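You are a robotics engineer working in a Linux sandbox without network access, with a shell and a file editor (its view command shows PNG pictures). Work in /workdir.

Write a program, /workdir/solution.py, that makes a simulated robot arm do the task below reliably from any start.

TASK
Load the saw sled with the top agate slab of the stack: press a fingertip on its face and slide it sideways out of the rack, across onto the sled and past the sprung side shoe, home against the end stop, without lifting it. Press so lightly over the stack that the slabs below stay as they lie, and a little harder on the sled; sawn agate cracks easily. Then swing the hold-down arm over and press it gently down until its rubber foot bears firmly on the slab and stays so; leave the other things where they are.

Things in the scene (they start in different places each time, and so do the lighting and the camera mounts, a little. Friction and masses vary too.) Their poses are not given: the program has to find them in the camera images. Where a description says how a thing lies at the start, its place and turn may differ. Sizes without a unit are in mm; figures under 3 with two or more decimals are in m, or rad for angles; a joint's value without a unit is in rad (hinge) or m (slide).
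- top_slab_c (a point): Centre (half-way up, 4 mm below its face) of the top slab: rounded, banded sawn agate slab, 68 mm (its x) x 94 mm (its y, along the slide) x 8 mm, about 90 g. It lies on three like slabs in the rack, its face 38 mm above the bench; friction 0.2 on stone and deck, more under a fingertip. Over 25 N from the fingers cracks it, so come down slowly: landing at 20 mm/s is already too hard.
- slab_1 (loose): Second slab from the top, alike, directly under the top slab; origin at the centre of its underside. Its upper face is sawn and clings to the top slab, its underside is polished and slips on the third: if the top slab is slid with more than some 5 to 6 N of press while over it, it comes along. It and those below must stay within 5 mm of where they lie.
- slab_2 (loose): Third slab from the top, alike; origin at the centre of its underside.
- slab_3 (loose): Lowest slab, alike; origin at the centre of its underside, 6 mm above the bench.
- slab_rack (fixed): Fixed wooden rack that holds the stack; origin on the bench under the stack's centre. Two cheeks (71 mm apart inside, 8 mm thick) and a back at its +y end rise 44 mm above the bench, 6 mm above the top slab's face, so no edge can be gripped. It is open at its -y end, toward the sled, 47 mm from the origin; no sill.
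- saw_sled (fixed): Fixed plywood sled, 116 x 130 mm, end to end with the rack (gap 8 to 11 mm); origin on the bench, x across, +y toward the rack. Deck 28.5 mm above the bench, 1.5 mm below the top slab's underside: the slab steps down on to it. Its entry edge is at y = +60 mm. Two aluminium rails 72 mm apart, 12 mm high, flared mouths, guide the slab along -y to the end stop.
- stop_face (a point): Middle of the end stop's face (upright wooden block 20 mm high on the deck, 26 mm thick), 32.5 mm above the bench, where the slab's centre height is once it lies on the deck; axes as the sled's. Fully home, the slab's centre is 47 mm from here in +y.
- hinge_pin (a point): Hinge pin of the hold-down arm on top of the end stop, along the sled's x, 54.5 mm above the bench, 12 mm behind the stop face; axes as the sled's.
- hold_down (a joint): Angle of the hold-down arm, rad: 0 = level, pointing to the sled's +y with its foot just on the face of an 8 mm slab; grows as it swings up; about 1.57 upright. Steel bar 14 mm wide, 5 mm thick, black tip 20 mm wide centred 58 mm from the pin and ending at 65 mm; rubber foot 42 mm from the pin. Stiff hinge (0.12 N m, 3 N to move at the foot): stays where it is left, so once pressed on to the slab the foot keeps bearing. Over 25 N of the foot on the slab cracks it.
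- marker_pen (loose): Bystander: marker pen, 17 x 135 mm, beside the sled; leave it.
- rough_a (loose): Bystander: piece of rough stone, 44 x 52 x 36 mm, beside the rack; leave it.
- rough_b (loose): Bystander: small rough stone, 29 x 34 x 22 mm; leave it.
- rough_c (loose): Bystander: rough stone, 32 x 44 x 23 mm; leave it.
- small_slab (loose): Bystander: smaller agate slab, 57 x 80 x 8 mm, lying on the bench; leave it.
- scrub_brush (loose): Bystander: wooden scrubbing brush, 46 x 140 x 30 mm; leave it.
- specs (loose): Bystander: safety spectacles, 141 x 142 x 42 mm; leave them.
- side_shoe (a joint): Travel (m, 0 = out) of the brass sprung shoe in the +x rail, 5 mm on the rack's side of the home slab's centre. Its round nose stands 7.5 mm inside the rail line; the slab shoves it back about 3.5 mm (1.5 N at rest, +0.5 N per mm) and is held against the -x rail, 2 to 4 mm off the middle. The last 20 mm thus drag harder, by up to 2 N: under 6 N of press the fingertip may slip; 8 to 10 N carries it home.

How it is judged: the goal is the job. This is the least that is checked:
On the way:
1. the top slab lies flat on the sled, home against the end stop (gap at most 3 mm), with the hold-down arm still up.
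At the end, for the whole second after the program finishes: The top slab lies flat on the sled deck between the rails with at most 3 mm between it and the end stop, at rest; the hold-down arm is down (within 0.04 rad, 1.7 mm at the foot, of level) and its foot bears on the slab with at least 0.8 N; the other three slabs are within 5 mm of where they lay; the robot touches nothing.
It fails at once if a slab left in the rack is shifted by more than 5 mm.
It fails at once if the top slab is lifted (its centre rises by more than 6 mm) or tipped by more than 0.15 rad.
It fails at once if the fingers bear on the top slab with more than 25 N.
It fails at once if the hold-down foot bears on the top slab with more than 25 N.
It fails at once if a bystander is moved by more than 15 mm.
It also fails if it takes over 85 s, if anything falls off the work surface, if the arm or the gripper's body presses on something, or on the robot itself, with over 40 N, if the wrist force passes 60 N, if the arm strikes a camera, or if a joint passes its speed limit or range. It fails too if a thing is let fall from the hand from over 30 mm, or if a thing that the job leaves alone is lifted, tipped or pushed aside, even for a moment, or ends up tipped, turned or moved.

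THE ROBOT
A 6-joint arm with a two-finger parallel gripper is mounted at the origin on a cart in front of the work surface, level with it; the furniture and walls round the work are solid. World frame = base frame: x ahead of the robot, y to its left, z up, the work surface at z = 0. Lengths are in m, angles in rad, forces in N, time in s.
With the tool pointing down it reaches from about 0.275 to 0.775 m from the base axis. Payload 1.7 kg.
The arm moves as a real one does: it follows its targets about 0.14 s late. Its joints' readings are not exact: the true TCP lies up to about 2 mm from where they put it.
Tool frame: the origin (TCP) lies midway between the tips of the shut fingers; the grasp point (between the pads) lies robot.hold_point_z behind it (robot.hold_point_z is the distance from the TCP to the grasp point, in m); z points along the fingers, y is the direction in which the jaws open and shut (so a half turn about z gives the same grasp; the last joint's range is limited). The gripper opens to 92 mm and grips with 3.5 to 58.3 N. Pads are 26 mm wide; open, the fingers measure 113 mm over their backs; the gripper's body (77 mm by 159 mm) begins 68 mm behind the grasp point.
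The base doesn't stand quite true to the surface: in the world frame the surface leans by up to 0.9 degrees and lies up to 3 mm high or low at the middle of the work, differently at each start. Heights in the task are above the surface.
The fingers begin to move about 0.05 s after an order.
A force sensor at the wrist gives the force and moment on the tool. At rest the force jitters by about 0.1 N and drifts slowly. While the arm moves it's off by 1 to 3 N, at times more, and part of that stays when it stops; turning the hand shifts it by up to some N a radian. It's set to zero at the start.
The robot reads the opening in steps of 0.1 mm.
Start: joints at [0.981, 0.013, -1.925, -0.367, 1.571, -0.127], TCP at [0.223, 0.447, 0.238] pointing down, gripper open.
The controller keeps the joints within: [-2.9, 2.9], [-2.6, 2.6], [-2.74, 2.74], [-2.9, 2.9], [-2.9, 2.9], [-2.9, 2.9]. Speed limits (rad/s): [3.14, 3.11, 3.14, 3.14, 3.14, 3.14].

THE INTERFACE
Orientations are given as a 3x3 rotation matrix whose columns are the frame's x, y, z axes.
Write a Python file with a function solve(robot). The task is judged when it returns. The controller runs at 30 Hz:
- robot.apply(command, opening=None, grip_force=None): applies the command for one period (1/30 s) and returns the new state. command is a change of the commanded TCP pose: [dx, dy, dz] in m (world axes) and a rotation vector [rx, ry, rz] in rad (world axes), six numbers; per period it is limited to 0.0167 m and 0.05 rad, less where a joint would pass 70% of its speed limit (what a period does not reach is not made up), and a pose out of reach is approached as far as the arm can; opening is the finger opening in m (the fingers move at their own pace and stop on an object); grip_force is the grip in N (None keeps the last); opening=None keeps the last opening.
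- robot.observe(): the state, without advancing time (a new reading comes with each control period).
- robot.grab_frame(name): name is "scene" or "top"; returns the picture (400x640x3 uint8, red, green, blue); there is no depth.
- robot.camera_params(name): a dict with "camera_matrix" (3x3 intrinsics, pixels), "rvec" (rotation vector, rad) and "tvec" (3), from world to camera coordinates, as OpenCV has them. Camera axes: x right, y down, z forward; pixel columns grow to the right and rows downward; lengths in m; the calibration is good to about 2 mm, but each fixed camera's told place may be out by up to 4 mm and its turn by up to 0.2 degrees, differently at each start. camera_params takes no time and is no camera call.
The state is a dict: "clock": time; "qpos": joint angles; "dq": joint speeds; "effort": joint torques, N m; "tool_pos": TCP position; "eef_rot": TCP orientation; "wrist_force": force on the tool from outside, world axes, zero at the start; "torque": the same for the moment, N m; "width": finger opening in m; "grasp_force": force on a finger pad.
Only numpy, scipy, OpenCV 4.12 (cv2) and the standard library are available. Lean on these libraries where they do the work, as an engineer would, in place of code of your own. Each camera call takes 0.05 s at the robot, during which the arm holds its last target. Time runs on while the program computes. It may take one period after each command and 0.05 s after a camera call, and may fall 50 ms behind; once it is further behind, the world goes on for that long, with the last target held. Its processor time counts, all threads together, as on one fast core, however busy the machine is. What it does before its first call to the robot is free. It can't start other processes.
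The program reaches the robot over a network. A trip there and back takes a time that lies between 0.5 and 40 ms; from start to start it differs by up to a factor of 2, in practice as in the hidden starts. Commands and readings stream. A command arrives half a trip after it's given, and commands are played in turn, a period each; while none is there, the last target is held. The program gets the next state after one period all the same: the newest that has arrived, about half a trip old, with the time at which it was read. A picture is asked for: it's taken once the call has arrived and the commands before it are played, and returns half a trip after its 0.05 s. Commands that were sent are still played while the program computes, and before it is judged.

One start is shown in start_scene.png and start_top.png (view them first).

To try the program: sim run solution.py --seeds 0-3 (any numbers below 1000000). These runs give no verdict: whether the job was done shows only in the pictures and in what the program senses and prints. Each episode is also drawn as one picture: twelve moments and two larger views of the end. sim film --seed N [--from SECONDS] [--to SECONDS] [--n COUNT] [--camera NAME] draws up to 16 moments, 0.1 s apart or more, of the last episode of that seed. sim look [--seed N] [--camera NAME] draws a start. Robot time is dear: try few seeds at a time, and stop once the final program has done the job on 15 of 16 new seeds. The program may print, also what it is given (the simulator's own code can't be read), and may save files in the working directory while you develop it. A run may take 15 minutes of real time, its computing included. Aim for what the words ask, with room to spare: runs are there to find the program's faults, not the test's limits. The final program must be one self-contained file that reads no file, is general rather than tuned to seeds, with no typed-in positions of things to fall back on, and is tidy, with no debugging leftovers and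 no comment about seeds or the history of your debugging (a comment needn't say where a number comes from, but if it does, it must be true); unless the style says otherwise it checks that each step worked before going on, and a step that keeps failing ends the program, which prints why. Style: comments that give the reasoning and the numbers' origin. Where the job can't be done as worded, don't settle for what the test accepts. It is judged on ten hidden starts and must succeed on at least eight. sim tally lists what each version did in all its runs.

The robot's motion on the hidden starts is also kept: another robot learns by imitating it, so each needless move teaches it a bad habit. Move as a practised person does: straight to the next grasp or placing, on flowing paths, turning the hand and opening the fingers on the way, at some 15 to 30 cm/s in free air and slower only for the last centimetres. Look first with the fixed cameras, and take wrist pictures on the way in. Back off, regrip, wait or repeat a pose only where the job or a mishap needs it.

View /workdir/start_scene.png

View /workdir/start_top.png

```bash
cd /workdir; ls -la; sim --help; sim run --help; sim look --help; sim film --help; nproc; python3 -c "import cv2,scipy;print(cv2.__version__,scipy.__version__)"
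```

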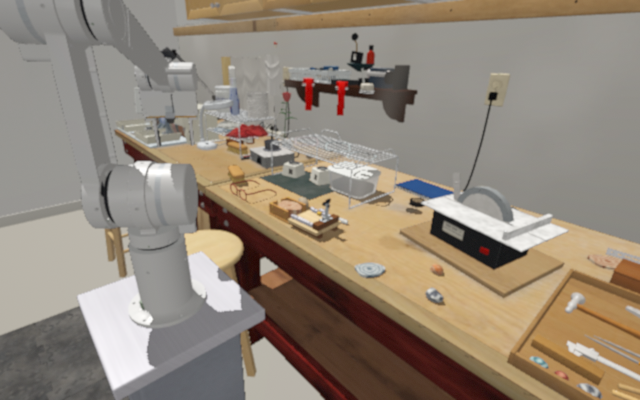

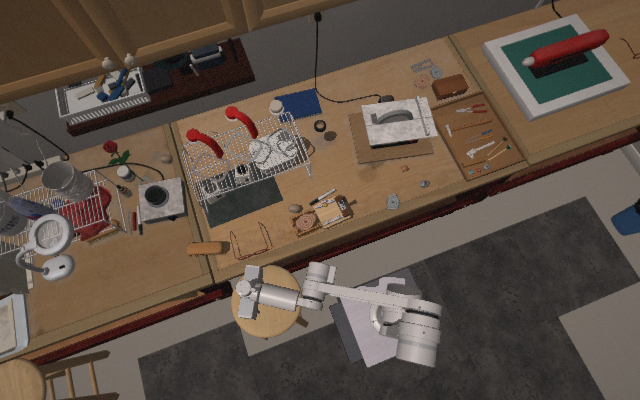

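```text
total 744
drwxr-xr-x  3 agent agent   4096 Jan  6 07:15 .
drwxr-xr-x 23 root  root    4096 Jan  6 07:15 ..
drwxr-xr-x  2 agent agent   4096 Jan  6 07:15 pics
-rw-r--r--  1 agent agent 310528 Jan  1  1970 start_scene.png
-rw-r--r--  1 agent agent 437584 Jan  1  1970 start_top.png
usage: sim [-h] {run,look,film,tally} ...

positional arguments:
  {run,look,film,tally}

options:
  -h, --help            show this help message and exit
usage: sim run [-h] [--seeds SEEDS] [--film] program

positional arguments:
  program

options:
  -h, --help     show this help message and exit
  --seeds SEEDS
  --film
usage: sim look [-h] [--seed SEED] [--camera CAMERA]

options:
  -h, --help       show this help message and exit
  --seed SEED
  --camera CAMERA
usage: sim film [-h] [--seed SEED] [--from START] [--to STOP] [--n N]
                [--camera CAMERA]

options:
  -h, --help       show this help message and exit
  --seed SEED
  --from START
  --to STOP
  --n N
  --camera CAMERA
4
4.12.0 1.16.1
```

```bash
cd /workdir; cat > grab.py <<'E'
import numpy as np, cv2, pickle, os, time
def solve(robot):
    d={}
    for n in ("scene","top"):
        d[n]=robot.grab_frame(n); d[n+"_p"]=robot.camera_params(n)
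        print(n,d[n+"_p"])
    print(robot.observe(), robot.hold_point_z, [a for a in dir(robot) if not a.startswith('_')])
    d['top2']=robot.grab_frame('top')
    os.makedirs("data",exist_ok=True)
    k=len(os.listdir("data"))
    pickle.dump(d,open(f"data/g{k}.pkl","wb"))
E
sim run grab.py --seeds 0-1; ls pics data
python3 -c "
import cv2
a=cv2.imread('start_top.png')[170:260,270:380]; b=cv2.imread('start_scene.png')[175:265,255:365]
import numpy as np
cv2.imwrite('z.png',np.hstack([cv2.resize(x,None,fx=8,fy=8,interpolation=cv2.INTER_CUBIC) for x in (a,b)]))"; sim look --seed 0; sim look --seed 0 --camera wrist
```

View /workdir/z.png

```text
seed 0: ran (1.55 s)
  peaks (forces smoothed over 0.04 s; joint_speed as a share of its limit): {'wrist_N': 0.02, 'joint_speed': 0.0}
  printed:
    scene {'camera_matrix': array([[339.39303494,   0.        , 320.15712848],
           [  0.        , 339.39303494, 197.14345488],
           [  0.        ,   0.        ,   1.        ]]), 'rvec': array([ 1.84426771, -0.7566437 ,  0.45808522]), 'tvec': array([-0.32340866,  0.23834931,  0.77820268])}
    top {'camera_matrix': array([[380.13080184,   0.        , 320.61149664],
           [  0.        , 380.13080184, 199.63605386],
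           [  0.        ,   0.        ,   1.        ]]), 'rvec': array([ 1.6599464 , -2.37800407,  0.42871996]), 'tvec': array([0.30951117, 0.47572851, 1.54308456])}
    {'clock': 0.15, 'qpos': array([ 0.98122789,  0.01330252, -1.92598413, -0.36719499,  1.57081046,
           -0.1267729 ]), 'dq': array([-0.00092936,  0.00111802, -0.00303459,  0.00087223, -0.00018577,
           -0.00050374]), 'effort': array([-5.87425777e-02, -1.79998309e+01,  1.30676234e+01, -3.16344553e+00,
           -9.78096781e-03,  2.18399259e-02]), 'tool_pos': array([0.22305613, 0.44719795, 0.23796179]), 'eef_rot': array([[ 4.46450854e-01,  8.94807856e-01, -7.31957309e-04],
           [ 8.94807235e-01, -4.46451419e-01, -1.06879710e-03],
           [-1.28315142e-03, -1.77795317e-04, -9.99999161e-01]]), 'wrist_force': array([-0.00894795,  0.04018994, -0.03894761]), 'torque': array([-0.00972393, -0.00159807, -0.01019559]), 'grasp_force': 0.0, 'width': 0.091949} 0.0115 ['MotionError', 'apply', 'camera_params', 'grab_frame', 'hold_point_z', 'observe']
seed 1: ran (1.55 s)
  peaks (forces smoothed over 0.04 s; joint_speed as a share of its limit): {'wrist_N': 0.02, 'joint_speed': 0.0}
  printed:
    scene {'camera_matrix': array([[339.39303494,   0.        , 320.15712848],
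           [  0.        , 339.39303494, 197.14345488],
           [  0.        ,   0.        ,   1.        ]]), 'rvec': array([ 1.86808674, -0.74680558,  0.47428205]), 'tvec': array([-0.33403853,  0.24764729,  0.75795723])}
    top {'camera_matrix': array([[380.13080184,   0.        , 320.61149664],
           [  0.        , 380.13080184, 199.63605386],
           [  0.        ,   0.        ,   1.        ]]), 'rvec': array([ 1.60250221, -2.44935454,  0.41364399]), 'tvec': array([0.31005715, 0.43858493, 1.5536525 ])}
    {'clock': 0.15, 'qpos': array([ 0.98116676,  0.01331246, -1.92601248, -0.36723031,  1.57082025,
           -0.12683289]), 'dq': array([ 0.00012861, -0.00290538,  0.00454424, -0.00088584, -0.0017989 ,
           -0.00112909]), 'effort': array([ -0.16995993, -13.2278357 ,  13.10559986,  -3.15084618,
            -0.03636341,   0.01565022]), 'tool_pos': array([0.22308061, 0.44718399, 0.23794996]), 'eef_rot': array([[ 4.46451870e-01,  8.94807341e-01, -7.41812299e-04],
           [ 8.94806726e-01, -4.46452447e-01, -1.06577626e-03],
           [-1.28484834e-03, -1.87960830e-04, -9.99999157e-01]]), 'wrist_force': array([0.05257589, 0.0054561 , 0.00461438]), 'torque': array([ 0.00507202, -0.00603108, -0.00079734]), 'grasp_force': 0.0, 'width': 0.091949} 0.0115 ['MotionError', 'apply', 'camera_params', 'grab_frame', 'hold_point_z', 'observe']
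2 run
data:
g0.pkl
g1.pkl

pics:
picture: /workdir/pics/look_1.png
refused: cameras: scene, top
```

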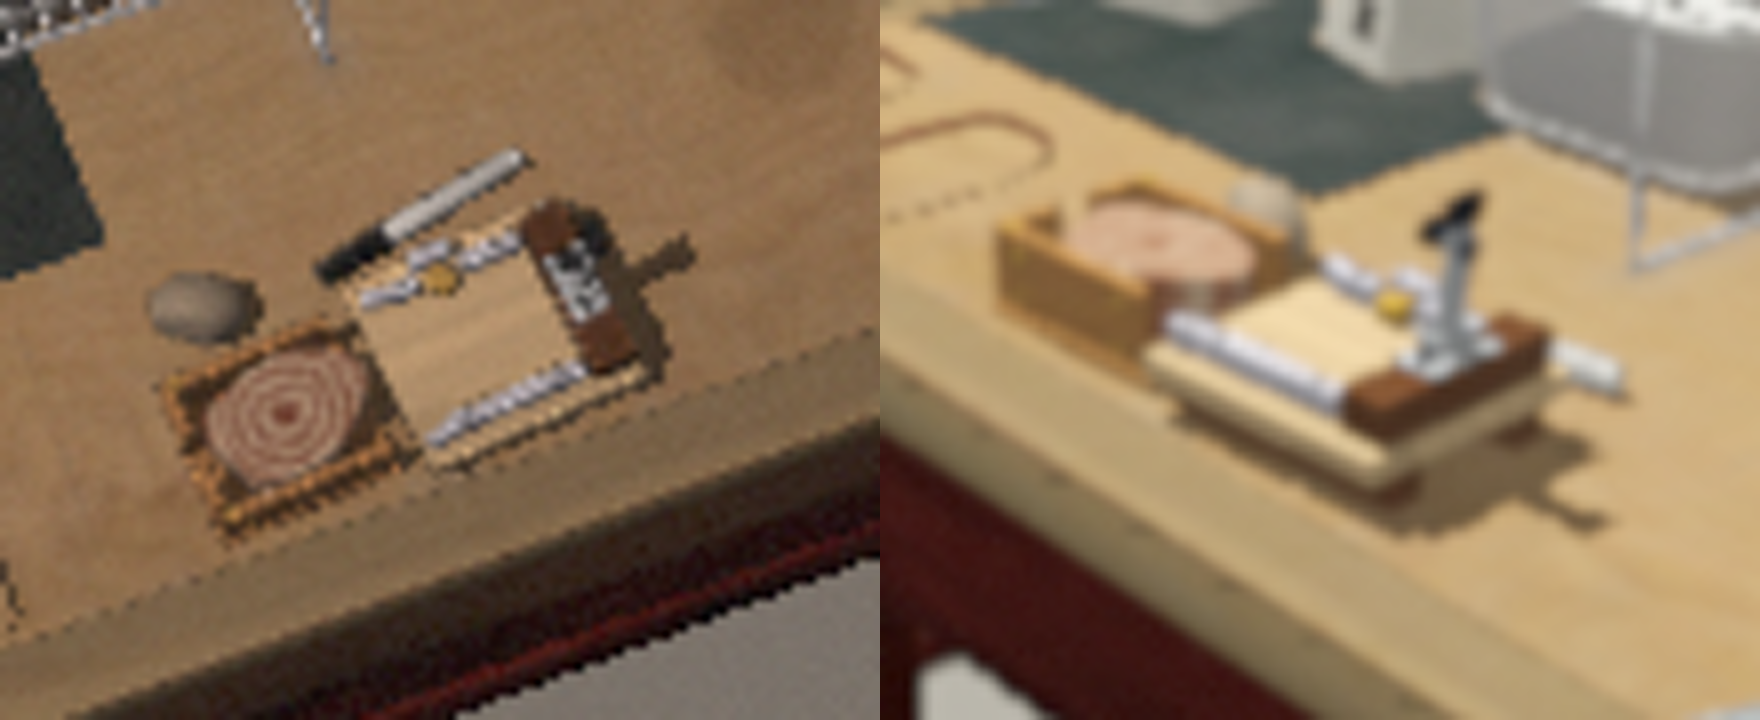

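```bash
cd /workdir; cat > grab.py <<'E'
import numpy as np, cv2, pickle, os, time
def solve(robot):
    d={}
    for n in ("scene","top"):
        d[n]=robot.grab_frame(n); d[n+"_p"]=robot.camera_params(n)
    d['top2']=robot.grab_frame('top')
    k=len(os.listdir("data"))
    print(k, d['top_p']['tvec'])
    pickle.dump(d,open(f"data/g{k}.pkl","wb"))
E
sim run grab.py --seeds 2-11 | grep -A1 -E "printed|seed"|grep -v -E "peaks|--|printed"; ls data
cat > lib.py <<'E'
import numpy as np, cv2, pickle
def load(k): return pickle.load(open(f"data/g{k}.pkl","rb"))
def proj(p,P):
    R=cv2.Rodrigues(np.array(p['rvec']))[0]; c=P@R.T+p['tvec']; u=c@np.array(p['camera_matrix']).T
    return u[...,:2]/u[...,2:]
def ortho(img,p,z,x0,x1,y0,y1,res):
    X,Y=np.meshgrid(np.arange(x1,x0,-res),np.arange(y1,y0,-res),indexing='ij')
    u=proj(p,np.stack([X,Y,X*0+z],-1)).astype(np.float32)
    return cv2.remap(img,u[...,0],u[...,1],cv2.INTER_CUBIC)
E
python3 -c "
from lib import *
ims=[]
for k in range(12):
    d=load(k); ims.append(ortho(d['top'],d['top_p'],.03,.25,.7,-.3,.35,.001))
    for n in ('top','scene'):
        p=d[n+'_p'];R=cv2.Rodrigues(p['rvec'])[0];print(n,(-R.T@p['tvec']).round(3),end=' ')
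    print(np.std(d['top'].astype(float)-d['top2']))
cv2.imwrite('z.png',np.vstack([np.hstack(ims[i:i+3]) for i in range(0,12,3)])[...,::-1])"
```

View /workdir/z.png

```text
seed 2: ran (1.57 s)
    3 [0.30753796 0.45487634 1.56539761]
seed 3: ran (1.57 s)
    2 [0.29829783 0.45938846 1.55276424]
seed 4: ran (1.57 s)
    5 [0.3126383  0.47321319 1.54137726]
seed 5: ran (1.57 s)
    4 [0.30071574 0.46781005 1.56546698]
seed 6: ran (1.52 s)
    6 [0.26853654 0.47390003 1.57566734]
seed 7: ran (1.53 s)
    7 [0.31664159 0.44150352 1.53862117]
seed 8: ran (1.54 s)
    8 [0.31078068 0.46174937 1.56140773]
seed 9: ran (1.54 s)
    9 [0.28491507 0.48414546 1.56594971]
seed 10: ran (1.57 s)
    10 [0.30844458 0.45791821 1.57853133]
seed 11: ran (1.57 s)
    11 [0.2887637  0.48154031 1.52876268]
g0.pkl
g1.pkl
g10.pkl
g11.pkl
g2.pkl
g3.pkl
g4.pkl
g5.pkl
g6.pkl
g7.pkl
g8.pkl
g9.pkl
top [0.01  0.317 1.613] scene [-0.181 -0.69   0.507] 2.897051024039737
top [0.032 0.32  1.612] scene [-0.16  -0.668  0.525] 2.986754257352521
top [-0.012  0.305  1.618] scene [-0.184 -0.679  0.509] 2.9217609099782686
top [-0.008  0.295  1.632] scene [-0.187 -0.693  0.511] 2.966825087161734
top [-0.012  0.297  1.635] scene [-0.175 -0.666  0.503] 3.068917458188366
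top [0.028 0.321 1.61 ] scene [-0.165 -0.664  0.547] 2.9560419368106334
top [0.014 0.294 1.641] scene [-0.158 -0.661  0.545] 2.9665891936166693
top [0.003 0.309 1.602] scene [-0.198 -0.687  0.496] 3.113441338139732
top [-0.005  0.327  1.625] scene [-0.195 -0.667  0.537] 2.9561605768562007
top [1.000e-03 3.210e-01 1.632e+00] scene [-0.179 -0.652  0.523] 3.0108294216071116
top [0.017 0.306 1.644] scene [-0.189 -0.67   0.515] 2.711098827691245
top [-0.019  0.324  1.596] scene [-0.197 -0.66   0.53 ] 2.9988979415620607
```

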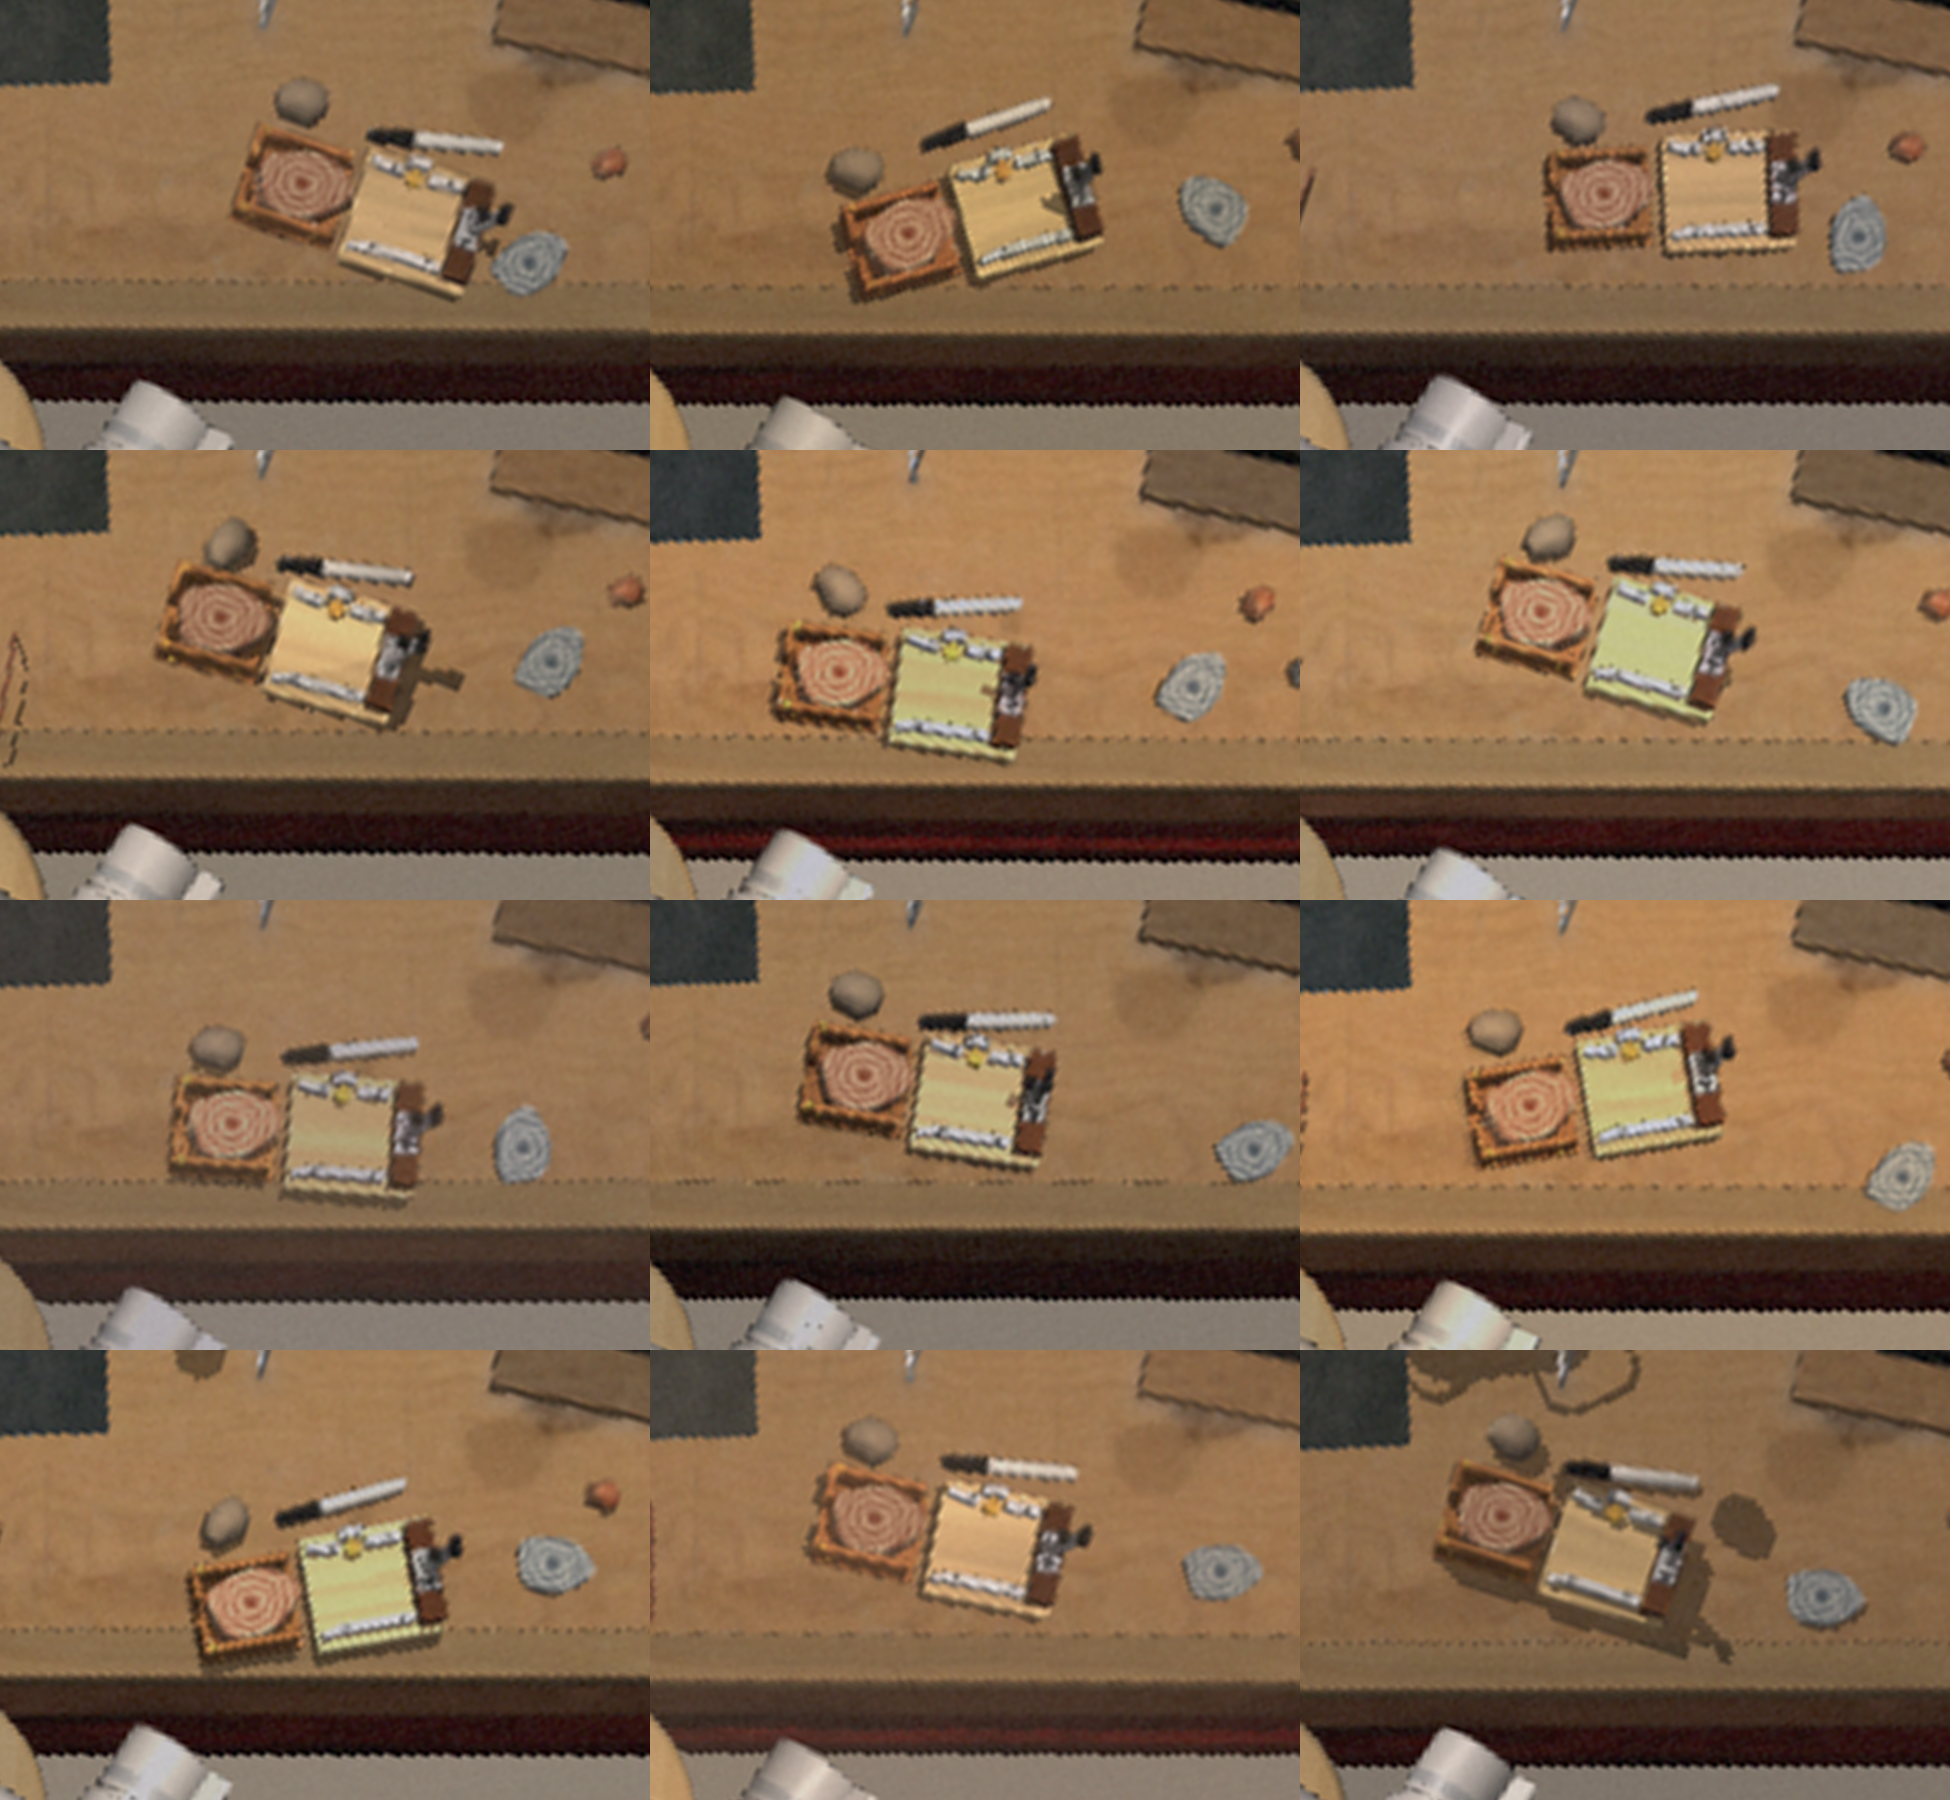

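```bash
cd /workdir; python3 -c "
from lib import *
C=[(.50,.0),(.485,.04),(.51,-.01),(.52,.08),(.475,.1),(.52,.05),(.47,.06),(.51,.08),(.5,.07),(.46,.05),(.51,.07),(.51,.1)]
ims=[]
for k in range(12):
    d=load(k); u=proj(d['scene_p'],np.array([*C[k],.04])).astype(int)
    ims.append(cv2.resize(d['scene'][u[1]-36:u[1]+30,u[0]-42:u[0]+54],None,fx=7,fy=7,interpolation=cv2.INTER_CUBIC))
cv2.imwrite('z.png',np.vstack([np.hstack(ims[i:i+3]) for i in range(0,12,3)])[...,::-1])"
```

View /workdir/z.png

View /workdir/pics/look_1.png

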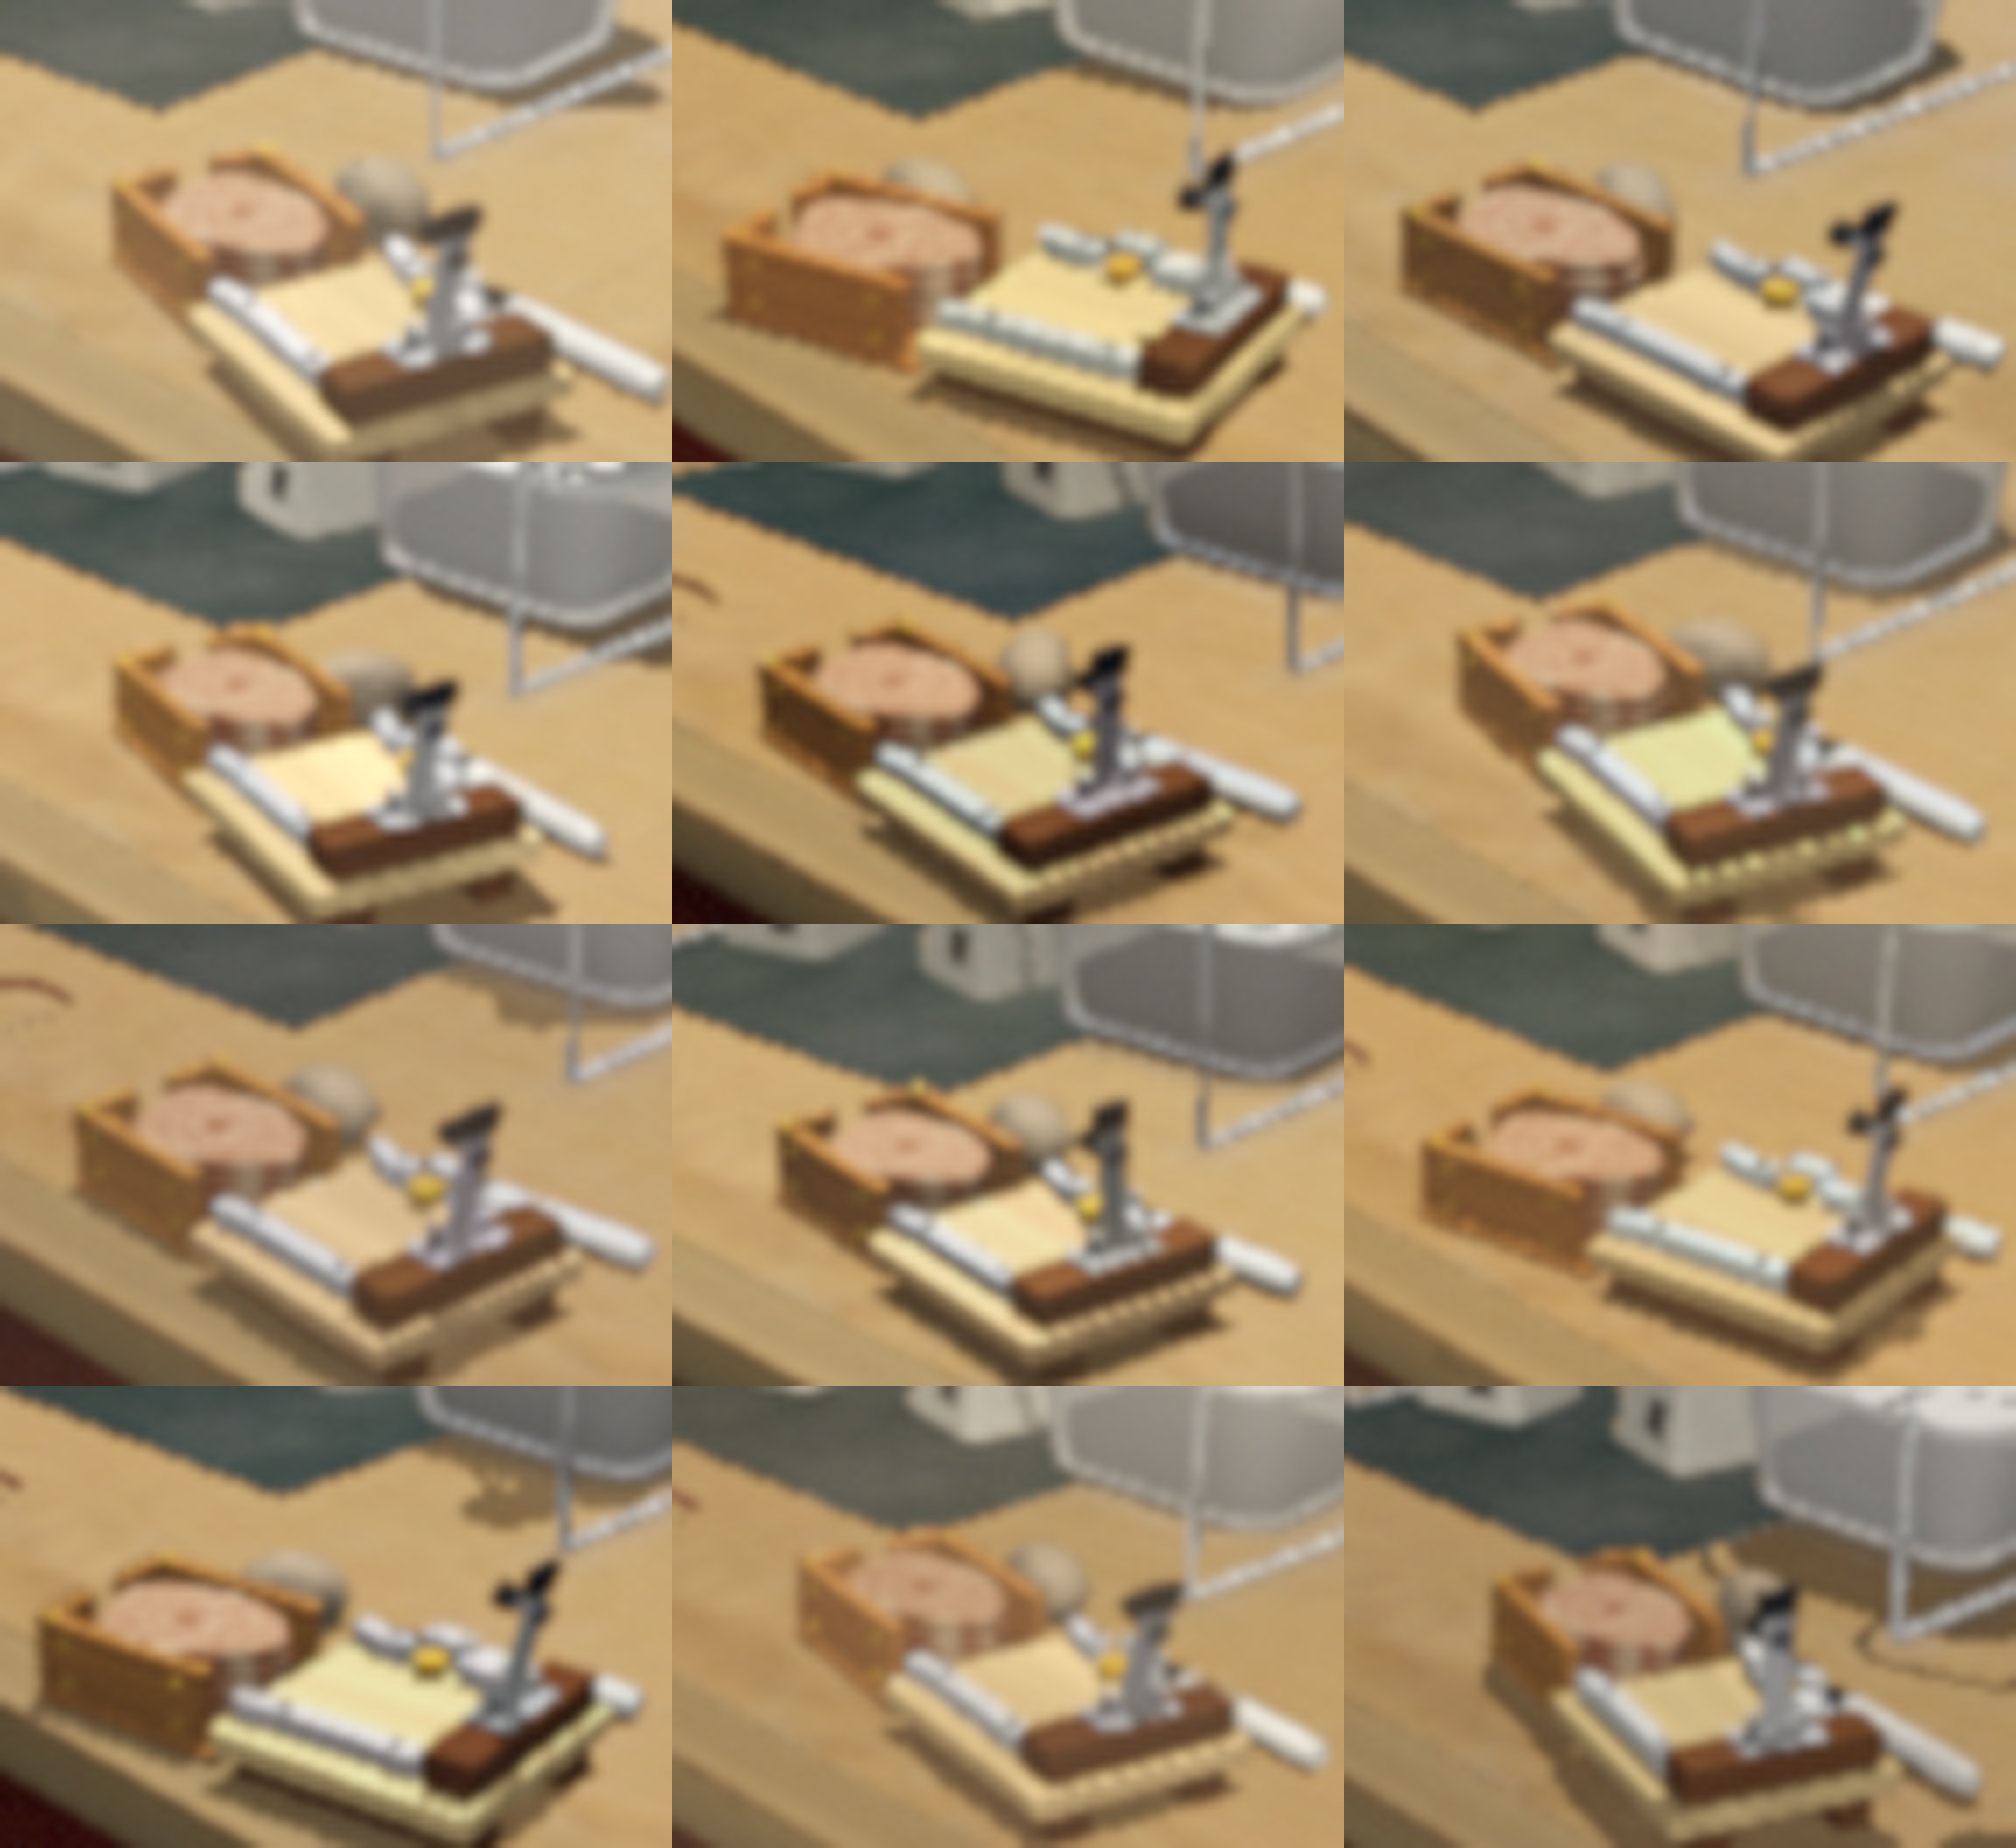

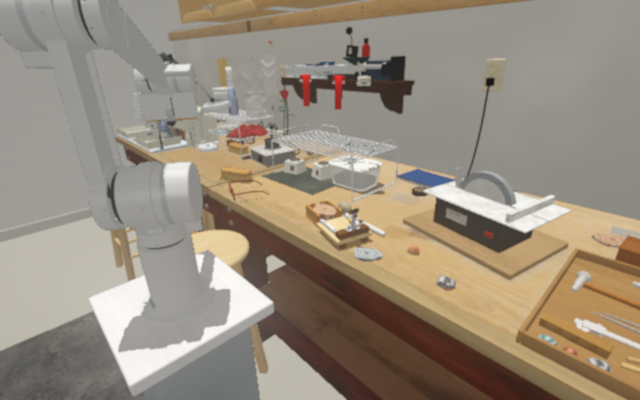

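```bash
cd /workdir; cat > coarse.py <<'E'
from lib import *
import time
def feats(img):
    f=img.astype(np.float32)+8
    lum=np.log(f.mean(-1)); sat=np.log(f[...,0]/f[...,2]); 
    return np.dstack([lum,sat*1.5])
def tmpl(yaw,res):
    n=int(.135/res); g=np.arange(n,-n-1,-1)*res*1000
    X,Y=np.meshgrid(g,g,indexing='ij'); c,s=np.cos(yaw),np.sin(yaw)
    x=c*X+s*Y; y=-s*X+c*Y+45
    T=np.zeros(X.shape+(2,),np.float32)
    def b(x0,x1,y0,y1,v): T[(x>x0)&(x<x1)&(y>y0)&(y<y1)]=v
    b(-58,58,-70,60,(.4,-.1)); b(36,46,-40,56,(.45,-1));b(-46,-36,-40,56,(.45,-1));b(-52,52,-66,-40,(-.6,.2));b(-20,20,-64,-42,(-.1,-1))
    b(-43,43,69,172,(-.3,.4)); T[(x/34)**2+((y-116)/47)**2<1]=(.15,-.15)
    return cv2.GaussianBlur(T,(0,0),.8)
def coarse(d,res=.004):
    x0,x1,y0,y1=.15,.9,-.5,.5
    o=feats(ortho(d['top'],d['top_p'],.035,x0,x1,y0,y1,res))
    o=o-cv2.medianBlur((o*40+30).clip(0,255).astype(np.uint8)[...,[0,1,1]].copy(),61)[...,:2].astype(np.float32)/40
    best=[]
    for yaw in np.arange(-np.pi,np.pi,.08):
        T=tmpl(yaw,res); r=cv2.matchTemplate(o,T,cv2.TM_CCOEFF_NORMED); _,v,_,l=cv2.minMaxLoc(r); n=len(T)//2
        c=np.array([x1-(l[1]+n)*res,y1-(l[0]+n)*res])-.045*np.array([-np.sin(yaw),np.cos(yaw)])
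        best.append((v,*c,yaw))
    b=max(best); return b,max(q[0] for q in best if abs(q[3]-b[3])>.5)
if __name__=="__main__":
    out=[]
    for k in range(12):
        t=time.time();b,s=coarse(load(k));print(np.round(b,3),round(s,2),time.time()-t);out.append(b[1:])
    np.save('c.npy',out)
E
python3 coarse.py
cat > avg.py <<'E'
from lib import *
C=np.load('c.npy')
def rect(d,n,c,z,res=.5):
    x,y=np.meshgrid(np.arange(80,-80,-res),np.arange(200,-100,-res),indexing='ij')
    co,s=np.cos(c[2]),np.sin(c[2])
    P=np.stack([c[0]+(co*x-s*y)/1e3,c[1]+(s*x+co*y)/1e3,x*0+z],-1)
    u=proj(d[n+'_p'],P).astype(np.float32); return cv2.remap(d[n],u[...,0],u[...,1],cv2.INTER_CUBIC).astype(np.float32)
I=[rect(load(k),'top',C[k],.038) for k in range(12)]
A=np.mean(I,0)
for it in range(3):
    J=[]
    for i in I:
        _,W=cv2.findTransformECC(A[...,2].copy(),i[...,2].copy(),np.eye(2,3,dtype=np.float32),cv2.MOTION_EUCLIDEAN)
        J.append(cv2.warpAffine(i,W,(600,320),flags=cv2.INTER_LINEAR|cv2.WARP_INVERSE_MAP,borderMode=cv2.BORDER_REPLICATE))
    A=np.mean(J,0)
A=cv2.resize(A,None,fx=3,fy=3)*1.2
for y in range(-100,201,20): cv2.putText(A,str(y),((200-y)*6-10,15),0,.5,(255,255,255)); cv2.line(A,((200-y)*6,20),((200-y)*6,60),(255,255,255))
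for x in range(-80,81,20): cv2.putText(A,str(x),(0,(80-x)*6),0,.5,(255,255,255)); cv2.line(A,(30,(80-x)*6),(70,(80-x)*6),(255,255,255))
cv2.imwrite('z.png',A[...,::-1])
E
python3 avg.py
```

View /workdir/z.png

```text
[ 0.589  0.484 -0.063 -0.262] 0.33 1.5016813278198242
[ 0.568  0.497 -0.023  0.298] 0.42 1.4518871307373047
[ 0.594  0.511 -0.077  0.058] 0.34 1.473607063293457
[ 0.614  0.5    0.013 -0.262] 0.43 1.4433434009552002
[ 0.537  0.459  0.043 -0.102] 0.36 1.4426591396331787
[ 0.599  0.504 -0.007 -0.262] 0.42 1.456810474395752
[ 0.541  0.467 -0.001 -0.102] 0.43 1.4348390102386475
[ 0.598  0.504  0.02  -0.182] 0.43 1.4368860721588135
[0.6   0.514 0.004 0.218] 0.43 1.4677248001098633
[ 0.51   0.47  -0.02   0.218] 0.4 1.4278323650360107
[ 0.653  0.504  0.008 -0.182] 0.47 1.474313735961914
[ 0.573  0.496  0.037 -0.262] 0.4 1.4555187225341797
[ WARN:0@6.222] global loadsave.cpp:1063 imwrite_ Unsupported depth image for selected encoder is fallbacked to CV_8U.
```

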